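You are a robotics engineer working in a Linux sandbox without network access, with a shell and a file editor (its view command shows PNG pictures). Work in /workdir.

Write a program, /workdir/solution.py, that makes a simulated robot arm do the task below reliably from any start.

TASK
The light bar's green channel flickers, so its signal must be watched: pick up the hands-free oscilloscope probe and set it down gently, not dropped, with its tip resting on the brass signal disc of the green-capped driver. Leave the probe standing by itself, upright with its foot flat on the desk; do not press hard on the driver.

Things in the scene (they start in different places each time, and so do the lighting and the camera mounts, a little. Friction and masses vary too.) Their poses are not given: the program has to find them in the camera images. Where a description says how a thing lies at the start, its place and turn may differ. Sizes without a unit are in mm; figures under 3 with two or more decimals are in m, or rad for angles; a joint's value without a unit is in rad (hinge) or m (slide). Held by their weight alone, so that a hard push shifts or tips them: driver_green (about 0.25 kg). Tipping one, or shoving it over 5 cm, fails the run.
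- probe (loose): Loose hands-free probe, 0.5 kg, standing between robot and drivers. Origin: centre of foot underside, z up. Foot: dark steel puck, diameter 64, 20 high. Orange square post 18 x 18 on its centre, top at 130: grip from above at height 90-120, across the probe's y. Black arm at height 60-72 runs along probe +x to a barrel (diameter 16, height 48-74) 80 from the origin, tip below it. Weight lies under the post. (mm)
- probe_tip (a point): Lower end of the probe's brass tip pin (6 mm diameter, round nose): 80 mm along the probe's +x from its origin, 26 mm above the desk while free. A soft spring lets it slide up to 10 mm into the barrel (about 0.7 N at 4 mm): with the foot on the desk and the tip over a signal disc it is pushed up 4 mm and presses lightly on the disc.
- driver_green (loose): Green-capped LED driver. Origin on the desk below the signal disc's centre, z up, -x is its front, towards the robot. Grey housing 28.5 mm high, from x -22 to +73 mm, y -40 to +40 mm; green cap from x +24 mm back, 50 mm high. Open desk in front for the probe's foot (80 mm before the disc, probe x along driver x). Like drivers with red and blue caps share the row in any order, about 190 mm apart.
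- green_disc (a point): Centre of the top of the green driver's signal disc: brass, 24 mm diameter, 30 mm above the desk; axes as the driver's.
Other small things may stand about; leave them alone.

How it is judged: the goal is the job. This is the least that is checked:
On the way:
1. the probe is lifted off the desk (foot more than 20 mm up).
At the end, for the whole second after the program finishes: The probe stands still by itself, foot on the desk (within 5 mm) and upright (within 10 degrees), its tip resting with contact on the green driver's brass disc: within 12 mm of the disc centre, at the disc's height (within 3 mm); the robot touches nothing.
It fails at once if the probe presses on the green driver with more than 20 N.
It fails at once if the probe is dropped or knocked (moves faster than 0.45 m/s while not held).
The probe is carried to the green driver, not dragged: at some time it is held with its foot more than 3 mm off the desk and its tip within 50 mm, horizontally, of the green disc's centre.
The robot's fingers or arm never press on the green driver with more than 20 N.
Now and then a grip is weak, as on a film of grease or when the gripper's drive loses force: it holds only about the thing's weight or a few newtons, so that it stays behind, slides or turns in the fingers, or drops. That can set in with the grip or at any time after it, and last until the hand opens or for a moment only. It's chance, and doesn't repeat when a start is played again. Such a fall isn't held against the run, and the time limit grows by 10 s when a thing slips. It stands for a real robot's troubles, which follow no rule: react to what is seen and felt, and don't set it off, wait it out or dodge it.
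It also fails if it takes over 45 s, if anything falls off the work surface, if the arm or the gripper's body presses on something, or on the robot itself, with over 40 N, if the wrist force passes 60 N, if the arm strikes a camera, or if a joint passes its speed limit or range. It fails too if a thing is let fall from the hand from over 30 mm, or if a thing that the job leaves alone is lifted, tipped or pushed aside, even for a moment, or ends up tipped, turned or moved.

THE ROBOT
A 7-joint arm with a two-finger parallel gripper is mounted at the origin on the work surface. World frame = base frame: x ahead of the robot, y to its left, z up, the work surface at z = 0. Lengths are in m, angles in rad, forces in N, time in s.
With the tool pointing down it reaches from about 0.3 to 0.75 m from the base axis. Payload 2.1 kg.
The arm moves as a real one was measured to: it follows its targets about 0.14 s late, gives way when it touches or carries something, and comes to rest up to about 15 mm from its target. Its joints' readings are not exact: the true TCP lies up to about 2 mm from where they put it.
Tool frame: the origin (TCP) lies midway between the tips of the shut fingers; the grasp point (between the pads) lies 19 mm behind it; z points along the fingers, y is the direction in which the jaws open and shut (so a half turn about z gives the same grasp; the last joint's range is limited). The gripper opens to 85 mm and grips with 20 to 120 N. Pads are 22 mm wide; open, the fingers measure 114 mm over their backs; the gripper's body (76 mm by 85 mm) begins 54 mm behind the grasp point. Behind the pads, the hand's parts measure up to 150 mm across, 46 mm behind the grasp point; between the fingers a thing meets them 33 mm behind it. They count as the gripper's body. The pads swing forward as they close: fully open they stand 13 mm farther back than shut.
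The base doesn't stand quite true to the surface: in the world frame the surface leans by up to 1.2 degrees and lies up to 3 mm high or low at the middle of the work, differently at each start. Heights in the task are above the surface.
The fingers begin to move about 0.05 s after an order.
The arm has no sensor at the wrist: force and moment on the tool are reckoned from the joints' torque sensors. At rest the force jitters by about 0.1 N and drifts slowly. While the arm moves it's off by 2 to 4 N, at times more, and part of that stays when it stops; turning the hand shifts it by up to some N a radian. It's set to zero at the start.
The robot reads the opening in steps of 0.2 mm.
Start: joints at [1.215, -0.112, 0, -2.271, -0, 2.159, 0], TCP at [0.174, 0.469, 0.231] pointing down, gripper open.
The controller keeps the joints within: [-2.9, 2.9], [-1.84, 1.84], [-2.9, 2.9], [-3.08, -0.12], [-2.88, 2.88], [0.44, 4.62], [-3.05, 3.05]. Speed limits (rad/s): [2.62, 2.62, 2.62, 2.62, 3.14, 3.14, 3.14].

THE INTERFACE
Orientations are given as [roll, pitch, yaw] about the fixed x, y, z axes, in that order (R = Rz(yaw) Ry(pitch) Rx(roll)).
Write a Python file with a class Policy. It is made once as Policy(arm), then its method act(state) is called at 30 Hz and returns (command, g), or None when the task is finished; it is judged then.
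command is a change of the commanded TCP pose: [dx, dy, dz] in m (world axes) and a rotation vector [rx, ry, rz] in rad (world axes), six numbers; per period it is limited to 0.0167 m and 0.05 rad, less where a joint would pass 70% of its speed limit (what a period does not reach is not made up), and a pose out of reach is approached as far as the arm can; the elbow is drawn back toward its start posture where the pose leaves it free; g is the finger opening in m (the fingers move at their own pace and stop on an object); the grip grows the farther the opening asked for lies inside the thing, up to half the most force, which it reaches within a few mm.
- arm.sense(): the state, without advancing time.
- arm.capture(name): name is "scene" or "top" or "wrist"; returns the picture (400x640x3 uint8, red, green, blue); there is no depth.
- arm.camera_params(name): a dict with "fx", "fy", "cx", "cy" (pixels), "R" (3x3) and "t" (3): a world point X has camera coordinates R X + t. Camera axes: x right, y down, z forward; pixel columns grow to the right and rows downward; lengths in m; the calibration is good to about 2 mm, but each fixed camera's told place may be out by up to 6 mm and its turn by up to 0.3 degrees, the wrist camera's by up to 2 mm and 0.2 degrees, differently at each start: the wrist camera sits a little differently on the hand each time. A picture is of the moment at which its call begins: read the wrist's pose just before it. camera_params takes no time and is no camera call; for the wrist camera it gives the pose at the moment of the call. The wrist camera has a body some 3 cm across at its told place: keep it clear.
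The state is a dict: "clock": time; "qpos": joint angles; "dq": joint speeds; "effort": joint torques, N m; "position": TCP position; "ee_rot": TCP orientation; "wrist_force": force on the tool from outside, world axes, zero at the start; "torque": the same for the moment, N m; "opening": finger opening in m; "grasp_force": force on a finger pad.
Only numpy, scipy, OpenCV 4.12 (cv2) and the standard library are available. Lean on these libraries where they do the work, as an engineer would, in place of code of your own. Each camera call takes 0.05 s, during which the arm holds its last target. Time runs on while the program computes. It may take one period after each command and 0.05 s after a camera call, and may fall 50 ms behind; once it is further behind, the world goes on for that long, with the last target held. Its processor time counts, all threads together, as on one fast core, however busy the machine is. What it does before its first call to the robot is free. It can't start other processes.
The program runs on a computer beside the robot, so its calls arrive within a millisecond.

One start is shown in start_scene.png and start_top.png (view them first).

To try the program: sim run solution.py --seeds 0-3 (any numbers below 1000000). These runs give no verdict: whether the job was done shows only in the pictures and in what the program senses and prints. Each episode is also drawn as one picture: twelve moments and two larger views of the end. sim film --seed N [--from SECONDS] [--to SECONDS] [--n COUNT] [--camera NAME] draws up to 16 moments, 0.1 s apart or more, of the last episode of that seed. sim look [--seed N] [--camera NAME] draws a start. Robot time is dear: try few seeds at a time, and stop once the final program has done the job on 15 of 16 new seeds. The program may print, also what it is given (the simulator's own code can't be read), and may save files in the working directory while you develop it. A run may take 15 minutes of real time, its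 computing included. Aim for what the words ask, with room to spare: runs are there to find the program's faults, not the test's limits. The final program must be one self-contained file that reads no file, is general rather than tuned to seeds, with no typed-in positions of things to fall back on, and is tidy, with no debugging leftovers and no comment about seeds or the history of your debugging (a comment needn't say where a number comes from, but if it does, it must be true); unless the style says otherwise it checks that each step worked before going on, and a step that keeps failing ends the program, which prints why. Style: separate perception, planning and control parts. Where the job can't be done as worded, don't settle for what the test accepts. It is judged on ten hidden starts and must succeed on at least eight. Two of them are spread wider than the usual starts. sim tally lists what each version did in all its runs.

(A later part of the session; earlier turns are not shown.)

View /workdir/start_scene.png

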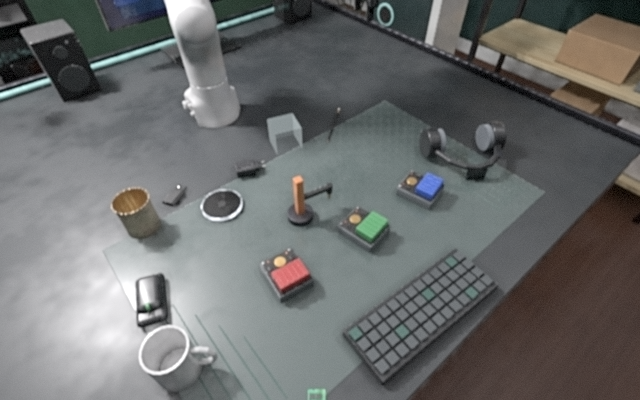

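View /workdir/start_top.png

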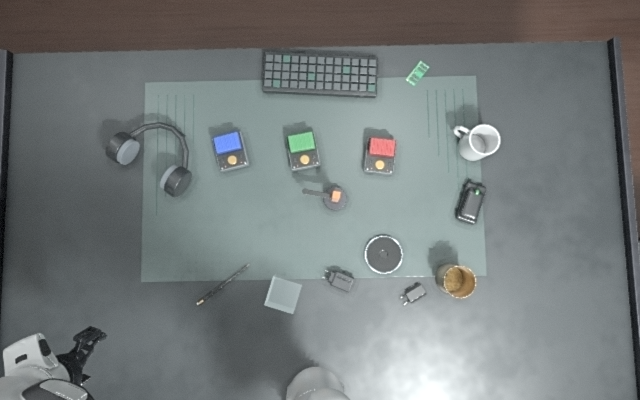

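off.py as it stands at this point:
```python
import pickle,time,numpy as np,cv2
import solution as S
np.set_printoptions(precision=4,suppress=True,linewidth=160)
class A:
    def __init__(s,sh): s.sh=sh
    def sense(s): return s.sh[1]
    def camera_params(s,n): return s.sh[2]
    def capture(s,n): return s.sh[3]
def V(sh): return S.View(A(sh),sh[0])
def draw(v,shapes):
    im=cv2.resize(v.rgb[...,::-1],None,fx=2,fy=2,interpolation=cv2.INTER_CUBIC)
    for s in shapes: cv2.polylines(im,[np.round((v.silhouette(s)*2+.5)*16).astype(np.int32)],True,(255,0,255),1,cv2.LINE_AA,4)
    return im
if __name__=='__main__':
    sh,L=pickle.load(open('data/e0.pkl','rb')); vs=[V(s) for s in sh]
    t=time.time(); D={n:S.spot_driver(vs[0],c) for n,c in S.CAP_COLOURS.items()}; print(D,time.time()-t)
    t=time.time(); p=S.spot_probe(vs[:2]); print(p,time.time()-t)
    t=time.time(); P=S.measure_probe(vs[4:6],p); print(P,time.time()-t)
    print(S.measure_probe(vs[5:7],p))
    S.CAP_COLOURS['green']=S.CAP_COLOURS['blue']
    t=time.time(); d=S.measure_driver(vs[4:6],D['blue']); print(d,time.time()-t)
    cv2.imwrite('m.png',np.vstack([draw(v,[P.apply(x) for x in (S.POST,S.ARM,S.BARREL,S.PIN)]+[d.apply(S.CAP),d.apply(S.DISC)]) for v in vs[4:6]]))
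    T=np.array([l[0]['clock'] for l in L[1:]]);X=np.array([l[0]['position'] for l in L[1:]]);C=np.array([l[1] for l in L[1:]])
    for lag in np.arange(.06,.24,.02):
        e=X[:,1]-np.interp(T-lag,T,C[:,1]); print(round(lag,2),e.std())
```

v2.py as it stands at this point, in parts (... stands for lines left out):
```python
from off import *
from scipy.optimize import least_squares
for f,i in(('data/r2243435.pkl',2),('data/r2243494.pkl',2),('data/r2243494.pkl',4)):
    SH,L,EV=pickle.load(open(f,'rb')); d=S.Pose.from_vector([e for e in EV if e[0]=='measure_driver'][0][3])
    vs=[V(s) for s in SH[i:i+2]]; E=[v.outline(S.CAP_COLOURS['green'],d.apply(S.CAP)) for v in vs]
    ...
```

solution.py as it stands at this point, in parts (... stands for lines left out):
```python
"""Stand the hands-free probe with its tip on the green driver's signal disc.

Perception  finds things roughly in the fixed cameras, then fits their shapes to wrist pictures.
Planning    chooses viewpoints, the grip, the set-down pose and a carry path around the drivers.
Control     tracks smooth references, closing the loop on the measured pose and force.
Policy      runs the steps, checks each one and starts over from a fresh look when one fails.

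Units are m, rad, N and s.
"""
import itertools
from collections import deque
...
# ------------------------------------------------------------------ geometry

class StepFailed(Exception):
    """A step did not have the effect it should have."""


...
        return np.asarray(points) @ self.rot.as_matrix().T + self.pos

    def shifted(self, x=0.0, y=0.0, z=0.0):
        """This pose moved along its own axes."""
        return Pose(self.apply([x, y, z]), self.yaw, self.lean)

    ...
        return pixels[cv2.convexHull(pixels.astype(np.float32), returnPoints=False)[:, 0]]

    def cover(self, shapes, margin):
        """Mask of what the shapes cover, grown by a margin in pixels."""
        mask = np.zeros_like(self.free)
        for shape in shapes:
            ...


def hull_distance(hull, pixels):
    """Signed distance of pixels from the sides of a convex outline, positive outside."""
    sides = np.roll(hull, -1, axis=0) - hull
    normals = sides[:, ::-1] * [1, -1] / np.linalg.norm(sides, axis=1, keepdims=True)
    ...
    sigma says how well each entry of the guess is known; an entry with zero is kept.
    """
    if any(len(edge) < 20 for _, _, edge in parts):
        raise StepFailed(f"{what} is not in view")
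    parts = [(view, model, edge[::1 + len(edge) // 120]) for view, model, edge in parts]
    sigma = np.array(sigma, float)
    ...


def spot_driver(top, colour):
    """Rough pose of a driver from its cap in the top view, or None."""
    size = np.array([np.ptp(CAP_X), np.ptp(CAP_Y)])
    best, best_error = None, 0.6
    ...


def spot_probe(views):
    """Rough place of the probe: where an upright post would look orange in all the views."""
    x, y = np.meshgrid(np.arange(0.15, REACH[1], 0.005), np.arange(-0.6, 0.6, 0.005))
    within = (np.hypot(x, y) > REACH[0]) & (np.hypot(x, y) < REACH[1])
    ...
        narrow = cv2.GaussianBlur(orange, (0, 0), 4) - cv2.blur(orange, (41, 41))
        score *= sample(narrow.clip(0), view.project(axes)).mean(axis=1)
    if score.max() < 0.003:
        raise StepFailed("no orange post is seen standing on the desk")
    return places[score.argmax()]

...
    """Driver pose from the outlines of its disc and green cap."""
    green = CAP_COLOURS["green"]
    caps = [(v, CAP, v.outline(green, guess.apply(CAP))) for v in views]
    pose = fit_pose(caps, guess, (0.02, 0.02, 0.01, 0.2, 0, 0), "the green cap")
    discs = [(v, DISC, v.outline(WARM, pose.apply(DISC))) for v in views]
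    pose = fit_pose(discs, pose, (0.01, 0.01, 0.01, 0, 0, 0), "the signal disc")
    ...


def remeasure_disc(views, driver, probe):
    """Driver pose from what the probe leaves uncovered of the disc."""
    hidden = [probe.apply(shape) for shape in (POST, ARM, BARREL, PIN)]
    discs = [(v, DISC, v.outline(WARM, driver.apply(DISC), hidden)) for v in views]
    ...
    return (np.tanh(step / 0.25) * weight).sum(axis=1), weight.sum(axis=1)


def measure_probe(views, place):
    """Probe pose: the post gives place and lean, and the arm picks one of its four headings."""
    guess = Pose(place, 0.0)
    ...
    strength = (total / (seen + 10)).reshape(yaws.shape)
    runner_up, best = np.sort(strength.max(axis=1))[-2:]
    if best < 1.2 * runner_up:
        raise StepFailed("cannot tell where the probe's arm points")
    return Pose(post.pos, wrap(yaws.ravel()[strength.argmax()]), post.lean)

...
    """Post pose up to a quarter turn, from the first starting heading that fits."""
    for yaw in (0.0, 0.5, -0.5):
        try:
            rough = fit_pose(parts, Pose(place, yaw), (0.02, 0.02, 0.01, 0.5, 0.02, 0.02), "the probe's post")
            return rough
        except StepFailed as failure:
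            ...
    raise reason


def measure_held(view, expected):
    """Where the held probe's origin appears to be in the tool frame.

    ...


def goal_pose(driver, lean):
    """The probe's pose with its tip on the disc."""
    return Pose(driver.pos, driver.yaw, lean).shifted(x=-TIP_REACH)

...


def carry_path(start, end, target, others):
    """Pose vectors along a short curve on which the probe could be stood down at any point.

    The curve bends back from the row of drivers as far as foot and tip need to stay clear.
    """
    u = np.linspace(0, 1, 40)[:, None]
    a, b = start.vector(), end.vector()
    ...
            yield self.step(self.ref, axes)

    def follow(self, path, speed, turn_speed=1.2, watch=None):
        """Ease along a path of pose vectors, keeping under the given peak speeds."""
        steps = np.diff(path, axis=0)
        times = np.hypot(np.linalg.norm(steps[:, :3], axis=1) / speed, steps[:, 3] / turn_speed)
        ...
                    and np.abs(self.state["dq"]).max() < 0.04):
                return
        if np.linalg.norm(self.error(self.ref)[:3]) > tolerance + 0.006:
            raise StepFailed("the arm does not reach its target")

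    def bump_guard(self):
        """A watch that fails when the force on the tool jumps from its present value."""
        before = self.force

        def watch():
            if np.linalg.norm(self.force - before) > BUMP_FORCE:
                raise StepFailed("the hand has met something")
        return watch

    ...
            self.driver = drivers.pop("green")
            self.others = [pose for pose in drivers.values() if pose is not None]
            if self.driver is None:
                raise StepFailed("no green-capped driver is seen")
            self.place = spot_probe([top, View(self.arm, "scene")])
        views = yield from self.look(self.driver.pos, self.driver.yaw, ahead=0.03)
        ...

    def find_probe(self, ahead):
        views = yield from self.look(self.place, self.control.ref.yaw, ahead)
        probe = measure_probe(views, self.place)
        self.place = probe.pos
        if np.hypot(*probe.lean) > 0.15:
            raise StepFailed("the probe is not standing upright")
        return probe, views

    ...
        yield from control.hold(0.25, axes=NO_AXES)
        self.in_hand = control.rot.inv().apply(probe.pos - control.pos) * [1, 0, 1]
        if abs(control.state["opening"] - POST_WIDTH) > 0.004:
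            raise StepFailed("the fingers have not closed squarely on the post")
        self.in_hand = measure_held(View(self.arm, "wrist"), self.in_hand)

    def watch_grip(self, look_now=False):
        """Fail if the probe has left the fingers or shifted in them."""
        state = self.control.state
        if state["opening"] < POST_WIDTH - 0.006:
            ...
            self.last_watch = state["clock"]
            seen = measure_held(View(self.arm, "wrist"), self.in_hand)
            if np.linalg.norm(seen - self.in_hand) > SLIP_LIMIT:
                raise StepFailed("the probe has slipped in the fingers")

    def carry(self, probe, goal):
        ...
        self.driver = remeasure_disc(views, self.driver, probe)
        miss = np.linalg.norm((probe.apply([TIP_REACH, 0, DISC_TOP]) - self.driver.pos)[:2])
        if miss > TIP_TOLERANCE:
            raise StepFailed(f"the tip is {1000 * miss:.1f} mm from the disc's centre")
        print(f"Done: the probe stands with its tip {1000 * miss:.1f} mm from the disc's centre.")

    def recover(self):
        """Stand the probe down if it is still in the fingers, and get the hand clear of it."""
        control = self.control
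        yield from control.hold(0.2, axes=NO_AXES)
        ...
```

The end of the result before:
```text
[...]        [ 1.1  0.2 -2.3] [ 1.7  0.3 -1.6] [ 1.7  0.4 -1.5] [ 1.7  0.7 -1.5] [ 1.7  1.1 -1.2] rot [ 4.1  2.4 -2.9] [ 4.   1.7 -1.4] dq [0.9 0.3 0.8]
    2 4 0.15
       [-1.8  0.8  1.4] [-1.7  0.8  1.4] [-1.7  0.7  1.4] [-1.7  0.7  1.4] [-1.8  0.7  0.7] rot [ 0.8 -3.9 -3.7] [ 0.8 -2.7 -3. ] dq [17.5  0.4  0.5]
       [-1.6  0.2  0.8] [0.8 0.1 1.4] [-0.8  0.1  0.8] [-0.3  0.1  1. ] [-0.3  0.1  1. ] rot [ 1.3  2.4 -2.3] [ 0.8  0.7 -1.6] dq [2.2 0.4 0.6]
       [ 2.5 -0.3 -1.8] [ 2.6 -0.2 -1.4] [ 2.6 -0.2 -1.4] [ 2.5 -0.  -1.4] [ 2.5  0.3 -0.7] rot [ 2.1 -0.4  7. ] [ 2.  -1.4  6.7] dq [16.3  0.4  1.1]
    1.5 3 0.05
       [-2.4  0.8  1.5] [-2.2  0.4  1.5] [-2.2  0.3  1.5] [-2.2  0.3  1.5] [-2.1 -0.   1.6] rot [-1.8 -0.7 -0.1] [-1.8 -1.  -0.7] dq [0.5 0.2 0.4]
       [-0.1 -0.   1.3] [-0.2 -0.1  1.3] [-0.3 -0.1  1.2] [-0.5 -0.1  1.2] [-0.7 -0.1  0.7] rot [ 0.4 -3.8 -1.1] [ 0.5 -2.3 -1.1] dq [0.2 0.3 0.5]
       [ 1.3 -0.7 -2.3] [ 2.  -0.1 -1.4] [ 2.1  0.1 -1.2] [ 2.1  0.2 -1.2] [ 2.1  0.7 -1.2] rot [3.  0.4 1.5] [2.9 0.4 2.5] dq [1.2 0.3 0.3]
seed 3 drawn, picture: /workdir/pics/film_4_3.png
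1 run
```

```bash
cd /workdir; cat > solution.py <<'E'
"""Stand the hands-free probe with its tip on the green driver's signal disc.

Perception  finds things roughly in the fixed cameras, then fits their shapes to wrist pictures.
Planning    chooses viewpoints, the grip, the set-down pose and a carry path around the drivers.
Control     tracks smooth references, closing the loop on the measured pose and force.
Policy      runs the steps, checks each one and starts over from a fresh look when one fails.

Units are m, rad, N and s.
"""
import itertools
from collections import deque
from dataclasses import dataclass
from functools import cached_property

import cv2
import numpy as np
from scipy.optimize import least_squares
from scipy.spatial.transform import Rotation

cv2.setNumThreads(1)


class StepFailed(Exception):
    """A step did not have the effect it should have."""


# ------------------------------------------------------------------ geometry

@dataclass(frozen=True)
class Pose:
    """Position, heading, and a small lean (rotation vector about the world's x and y axes).

    The hand's Pose is the TCP's, with x along the tool's x and z up, away from the fingertips.
    """
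    pos: np.ndarray
    yaw: float
    lean: tuple = (0.0, 0.0)

    @cached_property
    def matrix(self):
        return cv2.Rodrigues(np.array([*self.lean, 0.0]))[0] @ cv2.Rodrigues(np.array([0.0, 0.0, self.yaw]))[0]

    def apply(self, points):
        return np.asarray(points) @ self.matrix.T + self.pos

    def local(self, points):
        return (points - self.pos) @ self.matrix

    def shifted(self, x=0.0, y=0.0, z=0.0):
        """This pose moved along its own axes."""
        return Pose(self.apply([x, y, z]), self.yaw, self.lean)

    def at_height(self, z):
        return Pose(np.array([*self.pos[:2], z]), self.yaw, self.lean)

    def to(self, other):
        """Translation and rotation vector, in world axes, that lead to another pose."""
        turn = Rotation.from_matrix(other.matrix @ self.matrix.T).as_rotvec()
        return np.concatenate([other.pos - self.pos, turn])

    def vector(self):
        return np.array([*self.pos, self.yaw, *self.lean])

    @staticmethod
    def from_vector(v):
        return Pose(np.array(v[:3]), float(v[3]), tuple(v[4:6]))

    @staticmethod
    def of_hand(state):
        roll, pitch, yaw = state["ee_rot"]
        lean = Rotation.from_euler("z", yaw).apply([wrap(roll - np.pi), pitch, 0.0])
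        return Pose(np.array(state["position"]), yaw, tuple(lean[:2]))


def wrap(angle):
    return (angle + np.pi) % (2 * np.pi) - np.pi


def bearing(pos):
    return np.arctan2(pos[1], pos[0])


def box(x, y, z):
    return np.array(list(itertools.product(x, y, z)))


def circle(x, z, radius, n=24):
    a = np.linspace(0, 2 * np.pi, n, endpoint=False)
    return np.column_stack([x + radius * np.cos(a), radius * np.sin(a), np.full(n, z)])


# The probe's parts as convex point sets; the post's edges are bevelled.
FOOT_RADIUS, POST_WIDTH, TIP_REACH = 0.032, 0.018, 0.080
BARREL_RADIUS, BARREL_TOP = 0.008, 0.074
ARM_HALF_WIDTH, ARM_TOP = 0.005, 0.072
FOOT_RIM = circle(0.0, 0.020, FOOT_RADIUS, 40)
POST = np.vstack([box((-0.009, 0.009), (-0.008, 0.008), (0.020, 0.1295)),
                  box((-0.008, 0.008), (-0.009, 0.009), (0.020, 0.1295))])
ARM = box((0.0, TIP_REACH), (-ARM_HALF_WIDTH, ARM_HALF_WIDTH), (0.060, ARM_TOP))
BARREL = np.vstack([circle(TIP_REACH, z, BARREL_RADIUS) for z in (0.048, BARREL_TOP)])
PIN = np.vstack([circle(TIP_REACH, z, 0.003) for z in (0.026, 0.048)])

# A driver's parts.
DISC_RADIUS, DISC_TOP = 0.012, 0.030
HOUSING_X, HOUSING_Y = (-0.022, 0.073), (-0.040, 0.040)
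CAP_X, CAP_Y, CAP_TOP = (0.025, 0.067), (-0.033, 0.033), 0.050
DISC = circle(0.0, DISC_TOP, DISC_RADIUS)
CAP = box(CAP_X, CAP_Y, (0.0285, CAP_TOP))

REACH = (0.28, 0.80)


# ---------------------------------------------------------------- perception

# Colours as (hue centre, hue half width, least saturation) on OpenCV's HSV scales.
ORANGE = (10, 6, 55)
CAP_COLOURS = {"green": (63, 11, 45), "red": (179, 6, 55), "blue": (111, 12, 55)}

FINGER_ROW = 260            # the fingers show below this row of a wrist picture
FINGER_GAP = (205, 395)     # columns that are free between the open fingers
PALM_ROW = 372


class View:
    """A picture with its camera model and the hand's pose at that moment."""

    def __init__(self, arm, name):
        self.hand = Pose.of_hand(arm.sense())
        params = arm.camera_params(name)
        self.rgb = cv2.GaussianBlur(arm.capture(name), (3, 3), 0)
        self.hsv = cv2.cvtColor(self.rgb, cv2.COLOR_RGB2HSV)
        self.R, self.t = np.array(params["R"]), np.array(params["t"])
        self.focal = np.array([params["fx"], params["fy"]])
        self.centre = np.array([params["cx"], params["cy"]])
        self.free = np.zeros(self.rgb.shape[:2], np.uint8)
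        self.free[3:-3, 3:-3] = 1
        if name == "wrist":
            self.free[FINGER_ROW:] = 0
            self.free[FINGER_ROW:PALM_ROW, slice(*FINGER_GAP)] = 1

    def project(self, points):
        cam = points @ self.R.T + self.t
        return cam[..., :2] / cam[..., 2:] * self.focal + self.centre

    def back_project(self, pixels, height):
        rays = np.column_stack([(pixels - self.centre) / self.focal, np.ones(len(pixels))]) @ self.R
        eye = -self.R.T @ self.t
        return eye + rays * (height - eye[2]) / rays[:, 2:]

    def silhouette(self, shape):
        """Corners of a convex shape's outline in the picture."""
        pixels = self.project(shape)
        return pixels[cv2.convexHull(pixels.astype(np.float32), returnPoints=False)[:, 0]]

    def cover(self, shapes, margin):
        """Mask of what the shapes cover, grown by a margin in pixels."""
        mask = np.zeros_like(self.free)
        for shape in shapes:
            cv2.fillConvexPoly(mask, np.round(self.silhouette(shape)).astype(np.int32), 1)
        return cv2.dilate(mask, np.ones((2 * margin + 1,) * 2, np.uint8))

    def visible(self, pixels, hidden=()):
        """Which pixels of a 2-D array of them are behind neither the hand nor the given shapes."""
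        return sample((self.free > self.cover(hidden, 2)).astype(np.uint8), pixels) > 0

    def mask(self, colour):
        hue, width, saturation = colour
        hues = np.abs((np.arange(256) - hue + 90) % 180 - 90) <= width
        vivid = cv2.inRange(self.hsv, (0, saturation, 30), (255, 255, 255))
        return cv2.LUT(self.hsv[..., 0], hues.astype(np.uint8)) & vivid

    def patch_outline(self, colour, shape):
        """Border pixels of the patch of this colour that overlaps the expected shape most."""
        count, labels = cv2.connectedComponents(self.mask(colour))
        overlap = np.bincount(labels[self.cover([shape], 12) > 0], minlength=count)
        overlap[0] = 0
        if overlap.max() < 40:
            return np.empty((0, 2))
        patch = (labels == overlap.argmax()).astype(np.uint8)
        border = np.vstack(cv2.findContours(patch, cv2.RETR_EXTERNAL, cv2.CHAIN_APPROX_NONE)[0])
        border = border[::1 + len(border) // 120].astype(float)
        return border[self.visible(border)]

    def edges_near(self, shape, search, hidden=()):
        """The strongest edges within some pixels of a shape's expected outline."""
        hull = self.silhouette(shape)
        sides, normals = hull_sides(hull)
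        lengths = np.linalg.norm(sides, axis=1)
        ends = np.cumsum(lengths)
        along = np.linspace(0, ends[-1], 80, endpoint=False)
        i = np.searchsorted(ends, along, side="right")
        points = hull[i] + sides[i] * (1 - (ends[i] - along) / lengths[i])[:, None]
        offsets = np.arange(-search - 1, search + 1.01, 0.25)
        lines = points[:, None] + offsets[:, None] * normals[i][:, None]
        profile = sample(self.rgb.astype(np.float32), lines)
        steps = np.linalg.norm(profile[:, 8:] - profile[:, :-8], axis=2)
        best = (steps * np.exp(-0.7 * (offsets[4:-4] / search) ** 2)).argmax(axis=1)
        found = lines[np.arange(len(lines)), best + 4]
        return found[(steps.max(axis=1) > 10) & self.visible(points[:, None], hidden)[:, 0]]


def sample(image, pixels):
    """Interpolated image values at a 2-D array of pixels."""
    return cv2.remap(image, pixels.astype(np.float32), None, cv2.INTER_LINEAR)


def hull_sides(hull):
    """Side vectors and outward normals of a convex outline."""
    sides = np.roll(hull, -1, axis=0) - hull
    return sides, sides[:, ::-1] * [1, -1] / np.linalg.norm(sides, axis=1, keepdims=True)


def hull_distance(hull, pixels):
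    """Signed distance of pixels from the sides of a convex outline, positive outside."""
    _, normals = hull_sides(hull)
    return (pixels @ normals.T - (hull * normals).sum(axis=1)).max(axis=1)


def fit_pose(parts, guess, sigma, tolerance, what):
    """Fit a pose so that each (view, shape, pixels) has its pixels on the shape's outline.

    sigma says how well each entry of the guess is known; an entry with zero is kept.
    Returns the pose and the share of pixels that fit within the tolerance.
    """
    parts = [part for part in parts if len(part[2])]
    if sum(len(pixels) for _, _, pixels in parts) < 25:
        raise StepFailed(f"{what} is not in view")
    basis = np.diag(sigma)[np.array(sigma) > 0]

    def misfit(x):
        pose = Pose.from_vector(guess.vector() + x @ basis)
        return np.concatenate([hull_distance(view.silhouette(pose.apply(shape)), pixels)
                               for view, shape, pixels in parts]) / tolerance

    fit = least_squares(lambda x: np.concatenate([misfit(x), x]), np.zeros(len(basis)),
                        loss="cauchy", f_scale=0.6, ftol=1e-3, max_nfev=20)
    return Pose.from_vector(guess.vector() + fit.x @ basis), np.mean(np.abs(fit.fun[:-len(basis)]) < 1)


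def fit_patch(views, shape, colour, guess, sigma, what):
    """Rough pose from the patch of colour that a shape makes."""
    parts = [(view, shape, view.patch_outline(colour, guess.apply(shape))) for view in views]
    for tolerance in (12.0, 3.0):
        guess, share = fit_pose(parts, guess, sigma, tolerance, what)
    if share < 0.35:
        raise StepFailed(f"no patch of colour matches {what}")
    return guess


def fit_edges(views, shapes, guess, sigma, what, hidden=(), searches=(6, 3)):
    """Fine pose from the edges near a good guess; each shape may hide those listed after it."""
    for search in searches:
        placed = [guess.apply(shape) for shape in shapes]
        parts = [(view, shape, view.edges_near(placed[i], search, [*hidden, *placed[:i]]))
                 for view in views for i, shape in enumerate(shapes)]
        guess, share = fit_pose(parts, guess, sigma, 1.2, what)
    if share < 0.55:
        raise StepFailed(f"the edges seen do not match {what}")
    return guess


def spot_driver(top, colour):
    """Rough pose of a driver from its cap in the top view, or None."""
    size = np.array([np.ptp(CAP_X), np.ptp(CAP_Y)])
    hue, width, saturation = colour
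    masks = [top.mask((hue, width, int(saturation * scale))) for scale in (0.6, 1.0, 1.4)]
    contours = [c for m in masks for c in cv2.findContours(m, cv2.RETR_EXTERNAL, cv2.CHAIN_APPROX_NONE)[0]]
    best, best_error = None, 0.6
    for contour in contours:
        if len(contour) < 30:
            continue
        points = top.back_project(contour[:, 0].astype(float), CAP_TOP)[:, :2].astype(np.float32)
        centre, sides, angle = cv2.minAreaRect(points)
        if min(sides) < 0.01 or not REACH[0] < np.hypot(*centre) < REACH[1] + 0.06:
            continue
        fill = cv2.contourArea(points) / np.prod(sides)
        error = np.abs(np.log(np.sort(sides) / size)).sum() + 1 - fill
        if error < best_error:
            yaw = np.radians(angle) + (np.pi / 2 if sides[0] > sides[1] else 0.0)
            if np.cos(yaw - bearing(centre)) < 0:
                yaw += np.pi
            best = Pose(np.array([*centre, 0.0]), wrap(yaw)).shifted(x=-np.mean(CAP_X))
            best_error = error
    return best


def spot_probe(views):
    """Rough place of the probe: where an upright post would look orange in all the views."""
    x, y = np.meshgrid(np.arange(0.15, REACH[1], 0.006), np.arange(-0.6, 0.6, 0.006))
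    within = (np.hypot(x, y) > REACH[0]) & (np.hypot(x, y) < REACH[1])
    places = np.column_stack([x[within], y[within], np.zeros(within.sum())])
    axes = places[:, None] + np.linspace(0.04, 0.125, 6)[:, None] * [0, 0, 1]
    score = np.ones(len(places))
    for view in views:
        orange = view.mask(ORANGE).astype(np.float32)
        narrow = cv2.GaussianBlur(orange, (0, 0), 4) - cv2.blur(orange, (41, 41))
        score *= sample(narrow.clip(0), view.project(axes)).mean(axis=1) + 0.01
    if score.max() < 0.002:
        raise StepFailed("no orange post is seen standing on the desk")
    return places[score.argmax()]


def measure_driver(views, guess):
    """Driver pose: the cap gives its heading, the disc its position."""
    pose = fit_patch(views, CAP, CAP_COLOURS["green"], guess, (0.02, 0.02, 0.005, 0.2, 0, 0), "the green cap")
    return fit_edges(views, [DISC], pose, (0.01, 0.01, 0.01, 0, 0, 0), "the signal disc", searches=(7, 4, 3))


def remeasure_disc(views, driver, probe):
    """Driver pose from what the probe leaves uncovered of the disc."""
    hidden = [probe.apply(shape) for shape in (POST, ARM, BARREL, PIN)]
    return fit_edges(views, [DISC], driver, (0.005, 0.005, 0, 0, 0, 0), "the signal disc", hidden)


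def arm_edge_strength(view, post, yaws):
    """For each heading, the summed contrast along the top edges of arm and barrel, and the count seen."""
    along = np.linspace(0.022, 0.068, 14)
    rim = circle(TIP_REACH, BARREL_TOP, BARREL_RADIUS, 16)
    points = np.vstack([box(along, (-ARM_HALF_WIDTH, ARM_HALF_WIDTH), [ARM_TOP]), rim])
    normals = np.vstack([np.tile([0, 1, 0], (2 * len(along), 1)), (rim - rim.mean(axis=0)) / BARREL_RADIUS])
    turns = np.array([Pose(post.pos, yaw, post.lean).matrix.T for yaw in yaws])
    inner, middle, outer = (view.project((points + d * normals) @ turns + post.pos) for d in (-0.001, 0, 0.001))
    inner, outer = (sample(view.rgb, pixels).astype(float) for pixels in (inner, outer))
    contrast = (np.abs(outer - inner) / (outer + inner + 20)).sum(axis=2)
    seen = view.visible(middle, [post.apply(POST)])
    return (np.tanh(contrast / 0.25) * seen).sum(axis=1), seen.sum(axis=1)


def measure_probe(views, place):
    """Probe pose: post and foot give position and lean, and the arm picks one of four headings."""
    what = "the probe's post"
    starts = [fit_patch(views, POST, ORANGE, Pose(place, 0.0), (0.02, 0.02, 0, 0, 0, 0), what)]
    parts = [(view, POST, view.patch_outline(ORANGE, starts[0].apply(POST))) for view in views]
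    fits = [fit_pose(parts, Pose(starts[0].pos, yaw), (0.01, 0.01, 0.003, 0.5, 0, 0), 2.0, what)
            for yaw in (-0.5, 0.0, 0.5)]
    post, _ = max(fits, key=lambda fit: fit[1])
    post = fit_edges(views, [POST, FOOT_RIM], post, (0.01, 0.01, 0.01, 0.2, 0.02, 0.02), what)
    yaws = post.yaw + np.arange(4)[:, None] * np.pi / 2 + np.radians(np.arange(-6, 6.1, 0.25))
    total, seen = np.sum([arm_edge_strength(view, post, yaws.ravel()) for view in views], axis=0)
    strength = (total / (seen + 10)).reshape(yaws.shape)
    runner_up, best = np.sort(strength.max(axis=1))[-2:]
    if best < 1.2 * runner_up:
        raise StepFailed("cannot tell where the probe's arm points")
    return Pose(post.pos, wrap(yaws.ravel()[strength.argmax()]), post.lean)


def measure_held(view, expected):
    """The held probe's origin in the hand's frame, sought near where it is expected."""
    guess = view.hand.shifted(*expected)
    seen = fit_edges([view], [POST, FOOT_RIM], guess, (0.005, 0.005, 0.01, 0, 0.02, 0.02),
                     "a probe held firmly", searches=(8, 3))
    return view.hand.local(seen.pos)


# ------------------------------------------------------------------ planning

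GRIP_HEIGHT = 0.107
GRASP_POINT_BACK = 0.019
CARRY_HEIGHT = 0.035
LOOK_HEIGHT = 0.175
WRIST_TURN = 2.85           # how far the hand may head away from the bearing of its place


def viewpoints(place, yaw, start):
    """Two hand poses side by side whose camera looks down on a place, the one nearer to start first."""
    above = Pose(place, yaw).at_height(LOOK_HEIGHT)
    ahead = np.clip(0.73 - np.hypot(*place[:2]), -0.03, 0.03)
    return sorted((above.shifted(ahead, side) for side in (-0.04, 0.04)),
                  key=lambda pose: np.linalg.norm(pose.pos - start))


def grip_pose(probe):
    pos = probe.apply([0, 0, GRIP_HEIGHT - GRASP_POINT_BACK])
    turn = np.clip(wrap(probe.yaw - bearing(pos)), -WRIST_TURN, WRIST_TURN)
    return Pose(pos, bearing(pos) + turn, probe.lean)


def goal_pose(driver, lean):
    """The probe's pose with its tip on the disc."""
    return Pose(driver.pos, driver.yaw, lean).shifted(x=-TIP_REACH)


def clearance(points, driver, x_range):
    """Horizontal distance of points from a stretch of a driver's footprint, negative inside."""
    local = (points - driver.pos[:2]) @ driver.matrix[:2, :2]
    outside = np.abs(local - [np.mean(x_range), 0]) - [np.ptp(x_range) / 2, HOUSING_Y[1]]
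    return np.linalg.norm(outside.clip(0), axis=-1) + outside.max(axis=-1).clip(max=0)


def carry_path(start, end, target, others):
    """Pose vectors along a short curve on which the probe could be stood down at any point.

    The curve bends back from the row of drivers as far as foot and tip need to stay clear.
    """
    u = np.linspace(0, 1, 40)[:, None]
    a, b = start.vector(), end.vector()
    back = -np.mean([driver.matrix[:2, 0] for driver in [target, *others]], axis=0)
    pulls = np.linspace(0, 0.2, 9)
    options = np.array(list(itertools.product(pulls, pulls, (-1, 0, 1))))[:, None]
    start_pull, end_pull, early_turn = np.split(options, 3, axis=2)
    paths = np.tile(a + u * (b - a), (len(options), 1, 1))
    paths[..., :2] += 3 * u * (1 - u) * ((1 - u) * start_pull + u * end_pull) * back
    paths[..., 3:4] += u * (1 - u) * early_turn * (b[3] - a[3])
    foot, yaw = paths[..., :2], paths[..., 3]
    tip = foot + TIP_REACH * np.stack([np.cos(yaw), np.sin(yaw)], axis=-1)

    def intrusion(points, driver, x_range, room):
        return (room - clearance(points, driver, x_range)).clip(0).mean(axis=1)

    cost = np.linalg.norm(np.diff(foot, axis=1), axis=-1).sum(axis=1) + 0.005 * np.abs(early_turn.ravel())
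    cost += 15 * intrusion(tip, target, CAP_X, BARREL_RADIUS + 0.008)
    for driver in others:
        cost += 15 * intrusion(tip, driver, HOUSING_X, BARREL_RADIUS + 0.012)
    for driver in [target, *others]:
        cost += 100 * intrusion(foot, driver, HOUSING_X, FOOT_RADIUS + 0.02)
    return paths[cost.argmin()]


# ------------------------------------------------------------------- control

PERIOD = 1 / 30
STEP_LIMITS = (0.0165, 0.049)
ARM_LAG = 0.16
GAIN_P, GAIN_I, GAIN_D = 1.4, 3.0, 0.07
INTEGRAL_BAND = np.repeat([0.003, 0.01], 3)
ALL_AXES, NO_AXES, NOT_HEIGHT = np.ones(6, bool), np.zeros(6, bool), np.arange(6) != 2
OPEN, SHUT = 0.085, 0.0
BUMP_FORCE = 18.0


class Controller:
    """Motions of the hand as generators of (command, opening), one per period."""

    def __init__(self, state):
        self.update(state)
        self.ref = self.hand
        self.history = deque([(self.clock - PERIOD, self.ref.vector())], maxlen=15)
        self.opening = OPEN
        self.last_error = np.zeros(6)
        self.integral = np.zeros(6)
        self.correction = np.zeros(6)   # how far the arm's target is set off from the reference
        self.backlog = np.zeros(6)      # what did not fit into the last command

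    def update(self, state):
        self.clock = state["clock"]
        self.hand = Pose.of_hand(state)
        self.force = np.array(state["wrist_force"])
        self.gap = state["opening"]

    def step(self, ref, axes=ALL_AXES):
        """Advance the reference; on the given axes, correct the error from where the hand is due."""
        times, refs = zip(*self.history)
        error = self.hand.to(interpolate(self.clock - ARM_LAG, times, refs))
        rate = (error - self.last_error) / max(self.clock - times[-1], PERIOD)
        self.integral += axes * GAIN_I * PERIOD * error.clip(-INTEGRAL_BAND, INTEGRAL_BAND)
        change = axes * (self.integral + GAIN_P * error + GAIN_D * rate - self.correction)
        self.correction += change
        self.backlog += change + self.ref.to(ref)
        command = np.concatenate([part * limit / max(np.linalg.norm(part), limit)
                                  for part, limit in zip(np.split(self.backlog, 2), STEP_LIMITS)])
        self.backlog -= command
        self.ref, self.last_error = ref, error
        self.history.append((self.clock, ref.vector()))
        return command, self.opening

    def hold(self, duration, axes=ALL_AXES):
        for _ in range(round(duration / PERIOD)):
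            yield self.step(self.ref, axes)

    def follow(self, path, speed, turn_speed=1.3, watch=None):
        """Ease along a path of pose vectors, keeping under the given peak speeds."""
        steps = np.diff(path, axis=0)
        times = np.hypot(np.linalg.norm(steps[:, :3], axis=1) / speed, steps[:, 3] / turn_speed)
        times = np.concatenate([[0], np.cumsum(times + 1e-6)])
        count = int(np.ceil(max(1.5 * times[-1], 0.5) / PERIOD))
        for u in np.linspace(0, 1, count + 1)[1:]:
            yield self.step(interpolate(times[-1] * u * u * (3 - 2 * u), times, path))
            if watch:
                watch()

    def move(self, pose, speed=0.35, watch=None):
        yield from self.follow(np.array([self.ref.vector(), pose.vector()]), speed, watch=watch)

    def settle(self, tolerance, timeout=0.8, watch=None):
        """Wait until the hand is at its reference and nearly still."""
        for _ in range(round(timeout / PERIOD)):
            before = self.hand
            yield self.step(self.ref)
            if watch:
                watch()
            if distance(self.hand, self.ref) < tolerance and distance(before, self.hand) < 0.0006:
                return
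        if distance(self.hand, self.ref) > tolerance + 0.005:
            raise StepFailed("the arm does not reach its target")

    def bump_guard(self):
        """A watch that fails when the force on the tool jumps from its present value."""
        before = self.force

        def watch():
            if np.linalg.norm(self.force - before) > BUMP_FORCE:
                raise StepFailed("the hand has met something")
        return watch

    def ramp_fingers(self, opening, speed, axes=ALL_AXES):
        count = int(np.ceil(abs(opening - self.opening) / speed / PERIOD))
        for self.opening in np.linspace(self.opening, opening, count + 1)[1:]:
            yield self.step(self.ref, axes)

    def lower_until_contact(self, floor, speed, force_rise):
        """Creep down, soft in height, until the upward force rises or the TCP reaches the floor."""
        before = self.force[2]
        forces = deque([before], maxlen=3)
        while (np.mean(forces) - before < force_rise and self.hand.pos[2] > floor
               and self.ref.pos[2] > floor - 0.015):
            yield self.step(self.ref.at_height(self.ref.pos[2] - speed * PERIOD), NOT_HEIGHT)
            forces.append(self.force[2])

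    def adopt_height(self):
        """Take the hand's present height as the reference, without moving the arm's target."""
        self.correction[2] += self.ref.pos[2] - self.hand.pos[2]
        self.ref = self.ref.at_height(self.hand.pos[2])
        self.last_error = self.hand.to(self.ref)
        self.history.clear()
        self.history.append((self.clock - PERIOD, self.ref.vector()))


def interpolate(time, times, vectors):
    return Pose.from_vector([np.interp(time, times, column) for column in np.transpose(vectors)])


def distance(a, b):
    """How far apart two poses are, with turns counted at the length of the probe's arm."""
    return np.linalg.norm(a.to(b) * np.repeat([1, TIP_REACH], 3))


# ---------------------------------------------------------------------- task

ATTEMPTS = 7
SLIP_LIMITS = np.array([0.004, 0.004, 0.006])   # shift of the probe's foot in the hand's frame
WATCH_INTERVAL = 0.25
TOUCH_FORCE = 5.5
TIP_TOLERANCE = 0.006


class Policy:
    def __init__(self, arm):
        self.arm = arm
        self.control = None
        self.steps = self.run()
        self.driver = None      # the green driver's pose
        self.others = []        # the other drivers' poses
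        self.place = None       # where on the desk the probe is thought to be
        self.gripped = None     # the probe's origin in the hand's frame when it was gripped
        self.held = None        # the same as last seen
        self.last_watch = 0.0

    def act(self, state):
        if self.control is None:
            self.control = Controller(state)
        self.control.update(state)
        return next(self.steps, None)

    def run(self):
        try:
            for step in (self.spot_things, self.find_driver, self.place_probe):
                yield from self.retry(step)
        except StepFailed as failure:
            print(f"Stopped, the job is not done: {failure}.")

    def retry(self, step):
        for _ in range(ATTEMPTS):
            try:
                return (yield from step())
            except StepFailed as failure:
                print(f"{self.control.clock:.1f} s: {failure}")
                reason = failure
            yield from self.recover()
        raise reason

    def look(self, place, yaw):
        views = []
        for pose in viewpoints(place, yaw, self.control.hand.pos):
            yield from self.control.move(pose)
            yield from self.control.settle(0.015)
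            views.append(View(self.arm, "wrist"))
        return views

    def spot_things(self):
        top = View(self.arm, "top")
        drivers = {name: spot_driver(top, colour) for name, colour in CAP_COLOURS.items()}
        self.driver = drivers.pop("green")
        self.others = [pose for pose in drivers.values() if pose is not None]
        if self.driver is None:
            raise StepFailed("no green-capped driver is seen")
        self.place = spot_probe([top, View(self.arm, "scene")])
        yield from self.control.hold(PERIOD)

    def find_driver(self):
        views = yield from self.look(self.driver.pos, self.driver.yaw)
        self.driver = measure_driver(views, self.driver)

    def find_probe(self):
        views = yield from self.look(self.place, self.control.ref.yaw)
        probe = measure_probe(views, self.place)
        self.place = probe.pos
        if np.hypot(*probe.lean) > 0.1:
            raise StepFailed("the probe is not standing upright")
        return probe, views

    def place_probe(self):
        probe, _ = yield from self.find_probe()
        goal = goal_pose(self.driver, probe.lean)
        yield from self.pick(probe)
        yield from self.carry(goal)
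        yield from self.set_down(goal)
        yield from self.release()
        yield from self.check_result()

    def pick(self, probe):
        control, hand = self.control, grip_pose(probe)
        yield from control.move(hand.shifted(z=0.07))
        yield from control.settle(0.006)
        control.opening = 0.05
        yield from control.move(hand, speed=0.16, watch=control.bump_guard())
        yield from control.settle(0.002)
        yield from control.ramp_fingers(POST_WIDTH + 0.008, speed=0.15)
        yield from control.ramp_fingers(POST_WIDTH - 0.006, speed=0.045, axes=NO_AXES)
        control.opening = SHUT
        yield from control.hold(0.15, NO_AXES)
        self.gripped = control.hand.local(probe.pos) * [1, 0, 1]
        if abs(control.gap - POST_WIDTH) > 0.004:
            raise StepFailed("the fingers have not closed squarely on the post")
        self.gripped = self.held = measure_held(View(self.arm, "wrist"), self.gripped)
        self.last_watch = control.clock

    def watch_grip(self, look_now=False):
        """Fail if the probe has left the fingers or shifted in them."""
        control = self.control
        if control.gap < POST_WIDTH - 0.004:
            raise StepFailed("the probe has slipped out of the fingers")
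        if look_now or control.clock - self.last_watch > WATCH_INTERVAL:
            self.last_watch = control.clock
            self.held = measure_held(View(self.arm, "wrist"), self.held)
            if np.any(np.abs(self.held - self.gripped) > SLIP_LIMITS):
                raise StepFailed("the probe has slipped in the fingers")
        self.place = np.array([*control.hand.apply(self.held)[:2], self.place[2]])

    def carry(self, goal):
        control, bump = self.control, self.control.bump_guard()

        def watch():
            bump()
            self.watch_grip()

        yield from control.move(control.ref.shifted(z=CARRY_HEIGHT), speed=0.09, watch=watch)
        yield from control.settle(0.005, watch=watch)
        self.watch_grip(look_now=True)
        above = goal.shifted(*-self.gripped).shifted(z=CARRY_HEIGHT)
        path = carry_path(control.ref, above, self.driver, self.others)
        yield from control.follow(path, speed=0.18, turn_speed=1.1, watch=watch)
        yield from control.settle(0.005, watch=watch)

    def set_down(self, goal):
        control, hand = self.control, goal.shifted(*-self.held)
        yield from control.move(hand.shifted(z=0.009), speed=0.06, watch=self.watch_grip)
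        yield from control.settle(0.0015, watch=self.watch_grip)
        self.watch_grip(look_now=True)
        yield from control.lower_until_contact(hand.pos[2] - 0.007, 0.018, TOUCH_FORCE)
        self.place = np.array([*self.place[:2], goal.pos[2]])

    def release(self):
        control = self.control
        control.opening = min(control.gap, POST_WIDTH) - 0.004
        yield from control.ramp_fingers(POST_WIDTH + 0.006, speed=0.035, axes=NO_AXES)
        control.opening = OPEN
        self.gripped = None
        yield from control.hold(0.25, NO_AXES)
        yield from self.rise()

    def rise(self):
        control = self.control
        control.adopt_height()
        yield from control.move(control.ref.at_height(max(LOOK_HEIGHT, control.ref.pos[2])), speed=0.25)

    def check_result(self):
        probe, views = yield from self.find_probe()
        self.driver = remeasure_disc(views, self.driver, probe)
        miss = np.linalg.norm(probe.apply([TIP_REACH, 0, DISC_TOP]) - self.driver.apply([0, 0, DISC_TOP]), axis=0)
        miss = np.hypot(*self.driver.local(probe.apply([TIP_REACH, 0, DISC_TOP]))[:2])
        if miss > TIP_TOLERANCE:
            raise StepFailed(f"the tip is {1000 * miss:.1f} mm from the disc's centre")
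        print(f"Done: the probe stands with its tip {1000 * miss:.1f} mm from the disc's centre.")

    def recover(self):
        """Stand the probe down if it is still in the fingers, and get the hand clear of it."""
        control = self.control
        yield from control.hold(0.25)
        if self.gripped is not None and control.gap > POST_WIDTH / 2:
            floor = self.place[2] - self.gripped[2] - 0.007
            yield from control.lower_until_contact(floor, 0.03, TOUCH_FORCE + 1)
            yield from self.release()
        else:
            self.gripped = None
            yield from self.rise()
            control.opening = OPEN
E
sed -i '/miss = np.linalg.norm(probe.apply/d' solution.py
cat > t1.py <<'E'
from off import *
import sys
_f=S.fit_pose; SHR=[]
def f(*a):
    r=_f(*a); SHR.append(round(float(r[1]),2)); return r
S.fit_pose=f
def run(name,fn,*a):
    SHR.clear(); t=time.time()
    try: r=fn(*a)
    except S.StepFailed as e: r=None; print(name,'FAIL',e,SHR); return
    print(name,r.vector() if isinstance(r,S.Pose) else r,SHR,f'{(time.time()-t)*1e3:.0f}ms'); return r
if __name__=='__main__':
  for fn in('data/r2243435.pkl','data/r2243494.pkl'):
    SH,L,EV=pickle.load(open(fn,'rb'))
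    d=S.spot_driver(V(SH[0]),S.CAP_COLOURS['green']); print(d.vector(),S.spot_probe([V(SH[0]),V(SH[1])]))
    d=run('drv',S.measure_driver,[V(s) for s in SH[2:4]],d)
    h=None
    for e in EV:
        if e[0]=='measure_probe':
            vs=[V(s) for s in SH[e[2]-2:e[2]]]; P=run('probe',S.measure_probe,vs,e[3][:3]+[.007,-.006,.003]); h=None
        if e[0]=='measure_held':
            v=V(SH[e[2]-1])
            if h is None: h=v.hand.local(P.pos)*[1,0,1]; print('  exp',v.hand.local(P.pos))
            r=run(f'   held{e[2]-1}',S.measure_held,v,h); h=h if r is None else r
    d2=run('disc',S.remeasure_disc,vs,d,P); print(d2.local(P.apply([.08,0,.03])))
E
python3 t1.py
```

```text
[0.6823 0.1099 0.     0.2026 0.     0.    ] [ 0.54  -0.054  0.   ]
drv [ 0.6897  0.1003 -0.0032  0.2418  0.      0.    ] [1.0, 1.0, 1.0, 1.0, 1.0] 58ms
probe [ 0.538  -0.0567 -0.0036 -0.9772  0.0056  0.0064] [1.0, 0.62, 0.95, 0.95, 0.95, 0.68, 0.78] 119ms
  exp [-0.0011 -0.0009 -0.0916]
   held6 [-0.001  -0.0029 -0.0952] [0.78, 0.95] 31ms
   held7 [-0.001  -0.003  -0.0954] [0.84, 0.95] 30ms
   held8 [ 0.0001 -0.0027 -0.0958] [0.86, 0.95] 20ms
   held9 [ 0.0005 -0.0024 -0.1099] [0.7, 0.81] 32ms
probe [ 0.5362 -0.0552 -0.0064 -1.0151  0.0004  0.0092] [0.96, 0.64, 0.53, 0.78, 0.78, 0.68, 0.79] 121ms
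  exp [ 0.0006  0.0002 -0.0958]
   held12 [ 0.0021 -0.0019 -0.0998] [0.82, 0.94] 36ms
   held13 [ 0.0021 -0.0019 -0.0998] [0.88, 0.96] 36ms
   held14 [ 0.0022 -0.002  -0.1017] [0.84, 0.95] 35ms
   held15 [ 0.0012 -0.0021 -0.1207] [0.63, 0.88] 46ms
probe [ 0.5354 -0.0558 -0.006  -1.0117 -0.0004  0.0079] [0.96, 0.66, 0.77, 0.77, 0.77, 0.7, 0.82] 134ms
  exp [ 0.     -0.0002 -0.0952]
   held18 [ 0.0016 -0.002  -0.0999] [0.8, 0.97] 38ms
   held19 [ 0.0017 -0.0021 -0.1   ] [0.86, 0.95] 31ms
   held20 [ 0.0016 -0.0021 -0.0999] [0.84, 0.94] 36ms
   held21 [ 0.0012 -0.0027 -0.0969] [0.86, 0.97] 40ms
   held22 [ 0.0012 -0.0027 -0.0972] [0.89, 0.96] 25ms
   held23 [ 0.0012 -0.0027 -0.0973] [0.89, 0.97] 22ms
   held24 [ 0.0012 -0.0027 -0.0973] [0.89, 0.97] 21ms
   held25 [ 0.0012 -0.0027 -0.0974] [0.9, 0.97] 20ms
   held26 [ 0.0012 -0.0027 -0.0974] [0.89, 0.96] 23ms
   held27 [ 0.0012 -0.0027 -0.097 ] [0.89, 0.98] 21ms
   held28 [ 0.0011 -0.0026 -0.0964] [0.87, 0.97] 20ms
   held29 [ 0.001  -0.0025 -0.096 ] [0.83, 0.93] 21ms
   held30 [ 0.0007 -0.0022 -0.0954] [0.79, 0.9] 22ms
   held31 [ 0.0008 -0.0018 -0.0947] [0.81, 0.88] 24ms
   held32 [ 0.0009 -0.0014 -0.096 ] [0.8, 0.87] 23ms
   held33 [ 0.0011 -0.0013 -0.0967] [0.81, 0.9] 23ms
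   held34 [ 0.0011 -0.0014 -0.0966] [0.81, 0.9] 34ms
   held35 [ 0.0011 -0.0014 -0.0967] [0.82, 0.9] 29ms
   held36 [ 0.0012 -0.0013 -0.0967] [0.8, 0.88] 28ms
   held37 [ 0.0012 -0.0013 -0.0966] [0.79, 0.86] 32ms
   held38 [ 0.0012 -0.0014 -0.0965] [0.79, 0.89] 28ms
   held39 [ 0.0012 -0.0014 -0.0965] [0.8, 0.86] 26ms
   held40 [ 0.0013 -0.0014 -0.0969] [0.81, 0.89] 20ms
   held41 [ 0.0012 -0.0014 -0.0965] [0.81, 0.87] 21ms
   held42 [ 0.0012 -0.0014 -0.0964] [0.79, 0.89] 25ms
   held43 [ 0.0011 -0.0014 -0.0964] [0.81, 0.88] 26ms
   held44 [ 0.0011 -0.0014 -0.0966] [0.8, 0.89] 23ms
   held45 [ 0.0011 -0.0014 -0.0967] [0.82, 0.89] 25ms
   held46 [ 0.0011 -0.0013 -0.0969] [0.79, 0.91] 29ms
   held47 [ 0.0011 -0.0014 -0.0967] [0.8, 0.89] 27ms
   held48 [ 0.0012 -0.0013 -0.0971] [0.81, 0.9] 28ms
probe [ 0.6152  0.0824 -0.0048  0.246   0.0051  0.0066] [1.0, 0.86, 0.5, 0.86, 0.86, 0.82, 0.89] 113ms
disc [ 0.6888  0.101  -0.0032  0.2418  0.      0.    ] [0.98, 1.0] 16ms
[ 0.0043 -0.0003  0.028 ]
[ 0.7089 -0.0094  0.     -0.2067  0.      0.    ] [0.444 0.066 0.   ]
drv [ 0.7046 -0.0092 -0.0007 -0.1975  0.      0.    ] [1.0, 1.0, 1.0, 1.0, 1.0] 50ms
probe [ 0.4376  0.0639 -0.004   1.4183  0.0177 -0.0061] [1.0, 0.7, 0.66, 0.64, 0.65, 0.78, 0.86] 121ms
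  exp [ 0.0014  0.0005 -0.0934]
   held8 [ 0.0041  0.0001 -0.1014] [0.71, 0.87] 33ms
   held9 [ 0.0044 -0.0001 -0.1018] [0.76, 0.84] 34ms
   held10 [ 0.0043 -0.0001 -0.1018] [0.69, 0.84] 35ms
   held11 [ 0.0042 -0.0003 -0.1006] [0.69, 0.8] 26ms
   held12 [ 0.0038  0.0001 -0.0962] [0.65, 0.81] 25ms
   held13 [ 0.0032  0.0002 -0.0952] [0.68, 0.8] 28ms
   held14 [ 0.0033  0.0002 -0.0953] [0.69, 0.8] 33ms
   held15 [ 0.0033  0.0002 -0.0955] [0.69, 0.78] 27ms
   held16 [ 0.0032  0.0003 -0.0956] [0.64, 0.77] 27ms
   held17 [ 0.0033  0.0002 -0.0957] [0.63, 0.79] 25ms
   held18 [ 0.0033  0.0002 -0.0956] [0.66, 0.79] 25ms
   held19 [ 0.0034  0.0002 -0.0955] [0.65, 0.82] 29ms
   held20 [ 0.0033  0.0002 -0.0958] [0.63, 0.81] 26ms
   held21 [ 0.0033  0.0002 -0.0957] [0.73, 0.86] 28ms
   held22 [ 0.0031 -0.0001 -0.0965] [0.75, 0.93] 29ms
   held23 [ 0.0031 -0.0001 -0.0966] [0.8, 0.92] 29ms
   held24 [ 0.003  -0.0001 -0.0965] [0.78, 0.92] 24ms
   held25 [ 0.0031  0.0001 -0.0961] [0.82, 0.88] 26ms
   held26 [ 0.003   0.0001 -0.0964] [0.73, 0.84] 24ms
   held27 [ 0.003   0.0004 -0.0959] [0.78, 0.92] 24ms
   held28 [ 0.0031  0.0003 -0.0963] [0.75, 0.91] 24ms
   held29 [ 0.0033  0.0002 -0.0962] [0.71, 0.89] 29ms
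   held30 [ 0.0032  0.0002 -0.0962] [0.73, 0.86] 28ms
   held31 [ 0.0033  0.0001 -0.0964] [0.78, 0.92] 25ms
   held32 [ 0.0031  0.0002 -0.0962] [0.75, 0.86] 20ms
   held33 [ 0.0031  0.0002 -0.0957] [0.72, 0.85] 24ms
   held34 [ 0.0031  0.0002 -0.0958] [0.75, 0.86] 24ms
   held35 [ 0.0031  0.0002 -0.0959] [0.76, 0.85] 21ms
   held36 [ 0.0031  0.0003 -0.0962] [0.75, 0.87] 22ms
   held37 [ 0.003   0.0002 -0.0958] [0.77, 0.85] 23ms
   held38 [ 0.0031  0.0002 -0.096 ] [0.76, 0.87] 23ms
   held39 [ 0.0031  0.0002 -0.0961] [0.78, 0.87] 25ms
probe [ 0.6251  0.0059 -0.0035 -0.1827  0.0158 -0.0048] [1.0, 0.72, 0.63, 0.64, 0.64, 0.82, 0.86] 128ms
  exp [-0.0013 -0.0015 -0.0915]
   held42 [ 0.0001 -0.0003 -0.0936] [0.77, 0.85] 25ms
   held43 [ 0.0001 -0.0003 -0.0938] [0.76, 0.89] 27ms
   held44 [ 0.002  -0.0002 -0.0943] [0.73, 0.89] 33ms
probe [ 0.6255  0.0076 -0.0035 -0.19    0.0161 -0.0062] [1.0, 0.69, 0.66, 0.67, 0.67, 0.8, 0.89] 123ms
  exp [-0.0003 -0.0031 -0.0923]
   held48 [ 0.0008 -0.0012 -0.0943] [0.73, 0.86] 33ms
   held49 [ 0.0008 -0.0013 -0.0941] [0.75, 0.86] 31ms
   held50 [ 0.0008 -0.0013 -0.0944] [0.78, 0.86] 29ms
   held51 [ 0.0008 -0.0013 -0.0947] [0.79, 0.87] 29ms
   held52 [ 0.0008 -0.0013 -0.0946] [0.8, 0.88] 36ms
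   held53 [ 0.0007 -0.0013 -0.0943] [0.77, 0.87] 25ms
   held54 [ 0.0006 -0.0013 -0.0942] [0.75, 0.9] 26ms
   held55 [ 0.0006 -0.0013 -0.0944] [0.78, 0.87] 30ms
   held56 [ 0.0007 -0.0013 -0.0945] [0.8, 0.88] 35ms
   held57 [ 0.0007 -0.0013 -0.0945] [0.78, 0.87] 24ms
   held58 [ 0.0007 -0.0013 -0.0943] [0.78, 0.88] 32ms
   held59 [ 0.0007 -0.0013 -0.0945] [0.76, 0.87] 29ms
   held60 [ 0.0009 -0.0014 -0.0943] [0.78, 0.84] 34ms
   held61 [ 0.0008 -0.0014 -0.0944] [0.77, 0.86] 30ms
   held62 [ 0.0007 -0.0013 -0.0944] [0.76, 0.85] 31ms
   held63 [ 0.0008 -0.0013 -0.0943] [0.76, 0.86] 29ms
   held64 [ 0.0007 -0.0012 -0.0948] [0.77, 0.85] 29ms
   held65 [ 0.0007 -0.0012 -0.0944] [0.77, 0.86] 30ms
   held66 [ 0.0007 -0.0012 -0.0941] [0.76, 0.81] 35ms
probe [ 0.6246  0.0052 -0.0031 -0.1874  0.0159 -0.0058] [1.0, 0.8, 0.71, 0.7, 0.7, 0.75, 0.87] 127ms
disc [ 0.7042 -0.0084 -0.0007 -0.1975  0.      0.    ] [0.97, 1.0] 16ms
[-0.0008 -0.0019  0.0278]
```

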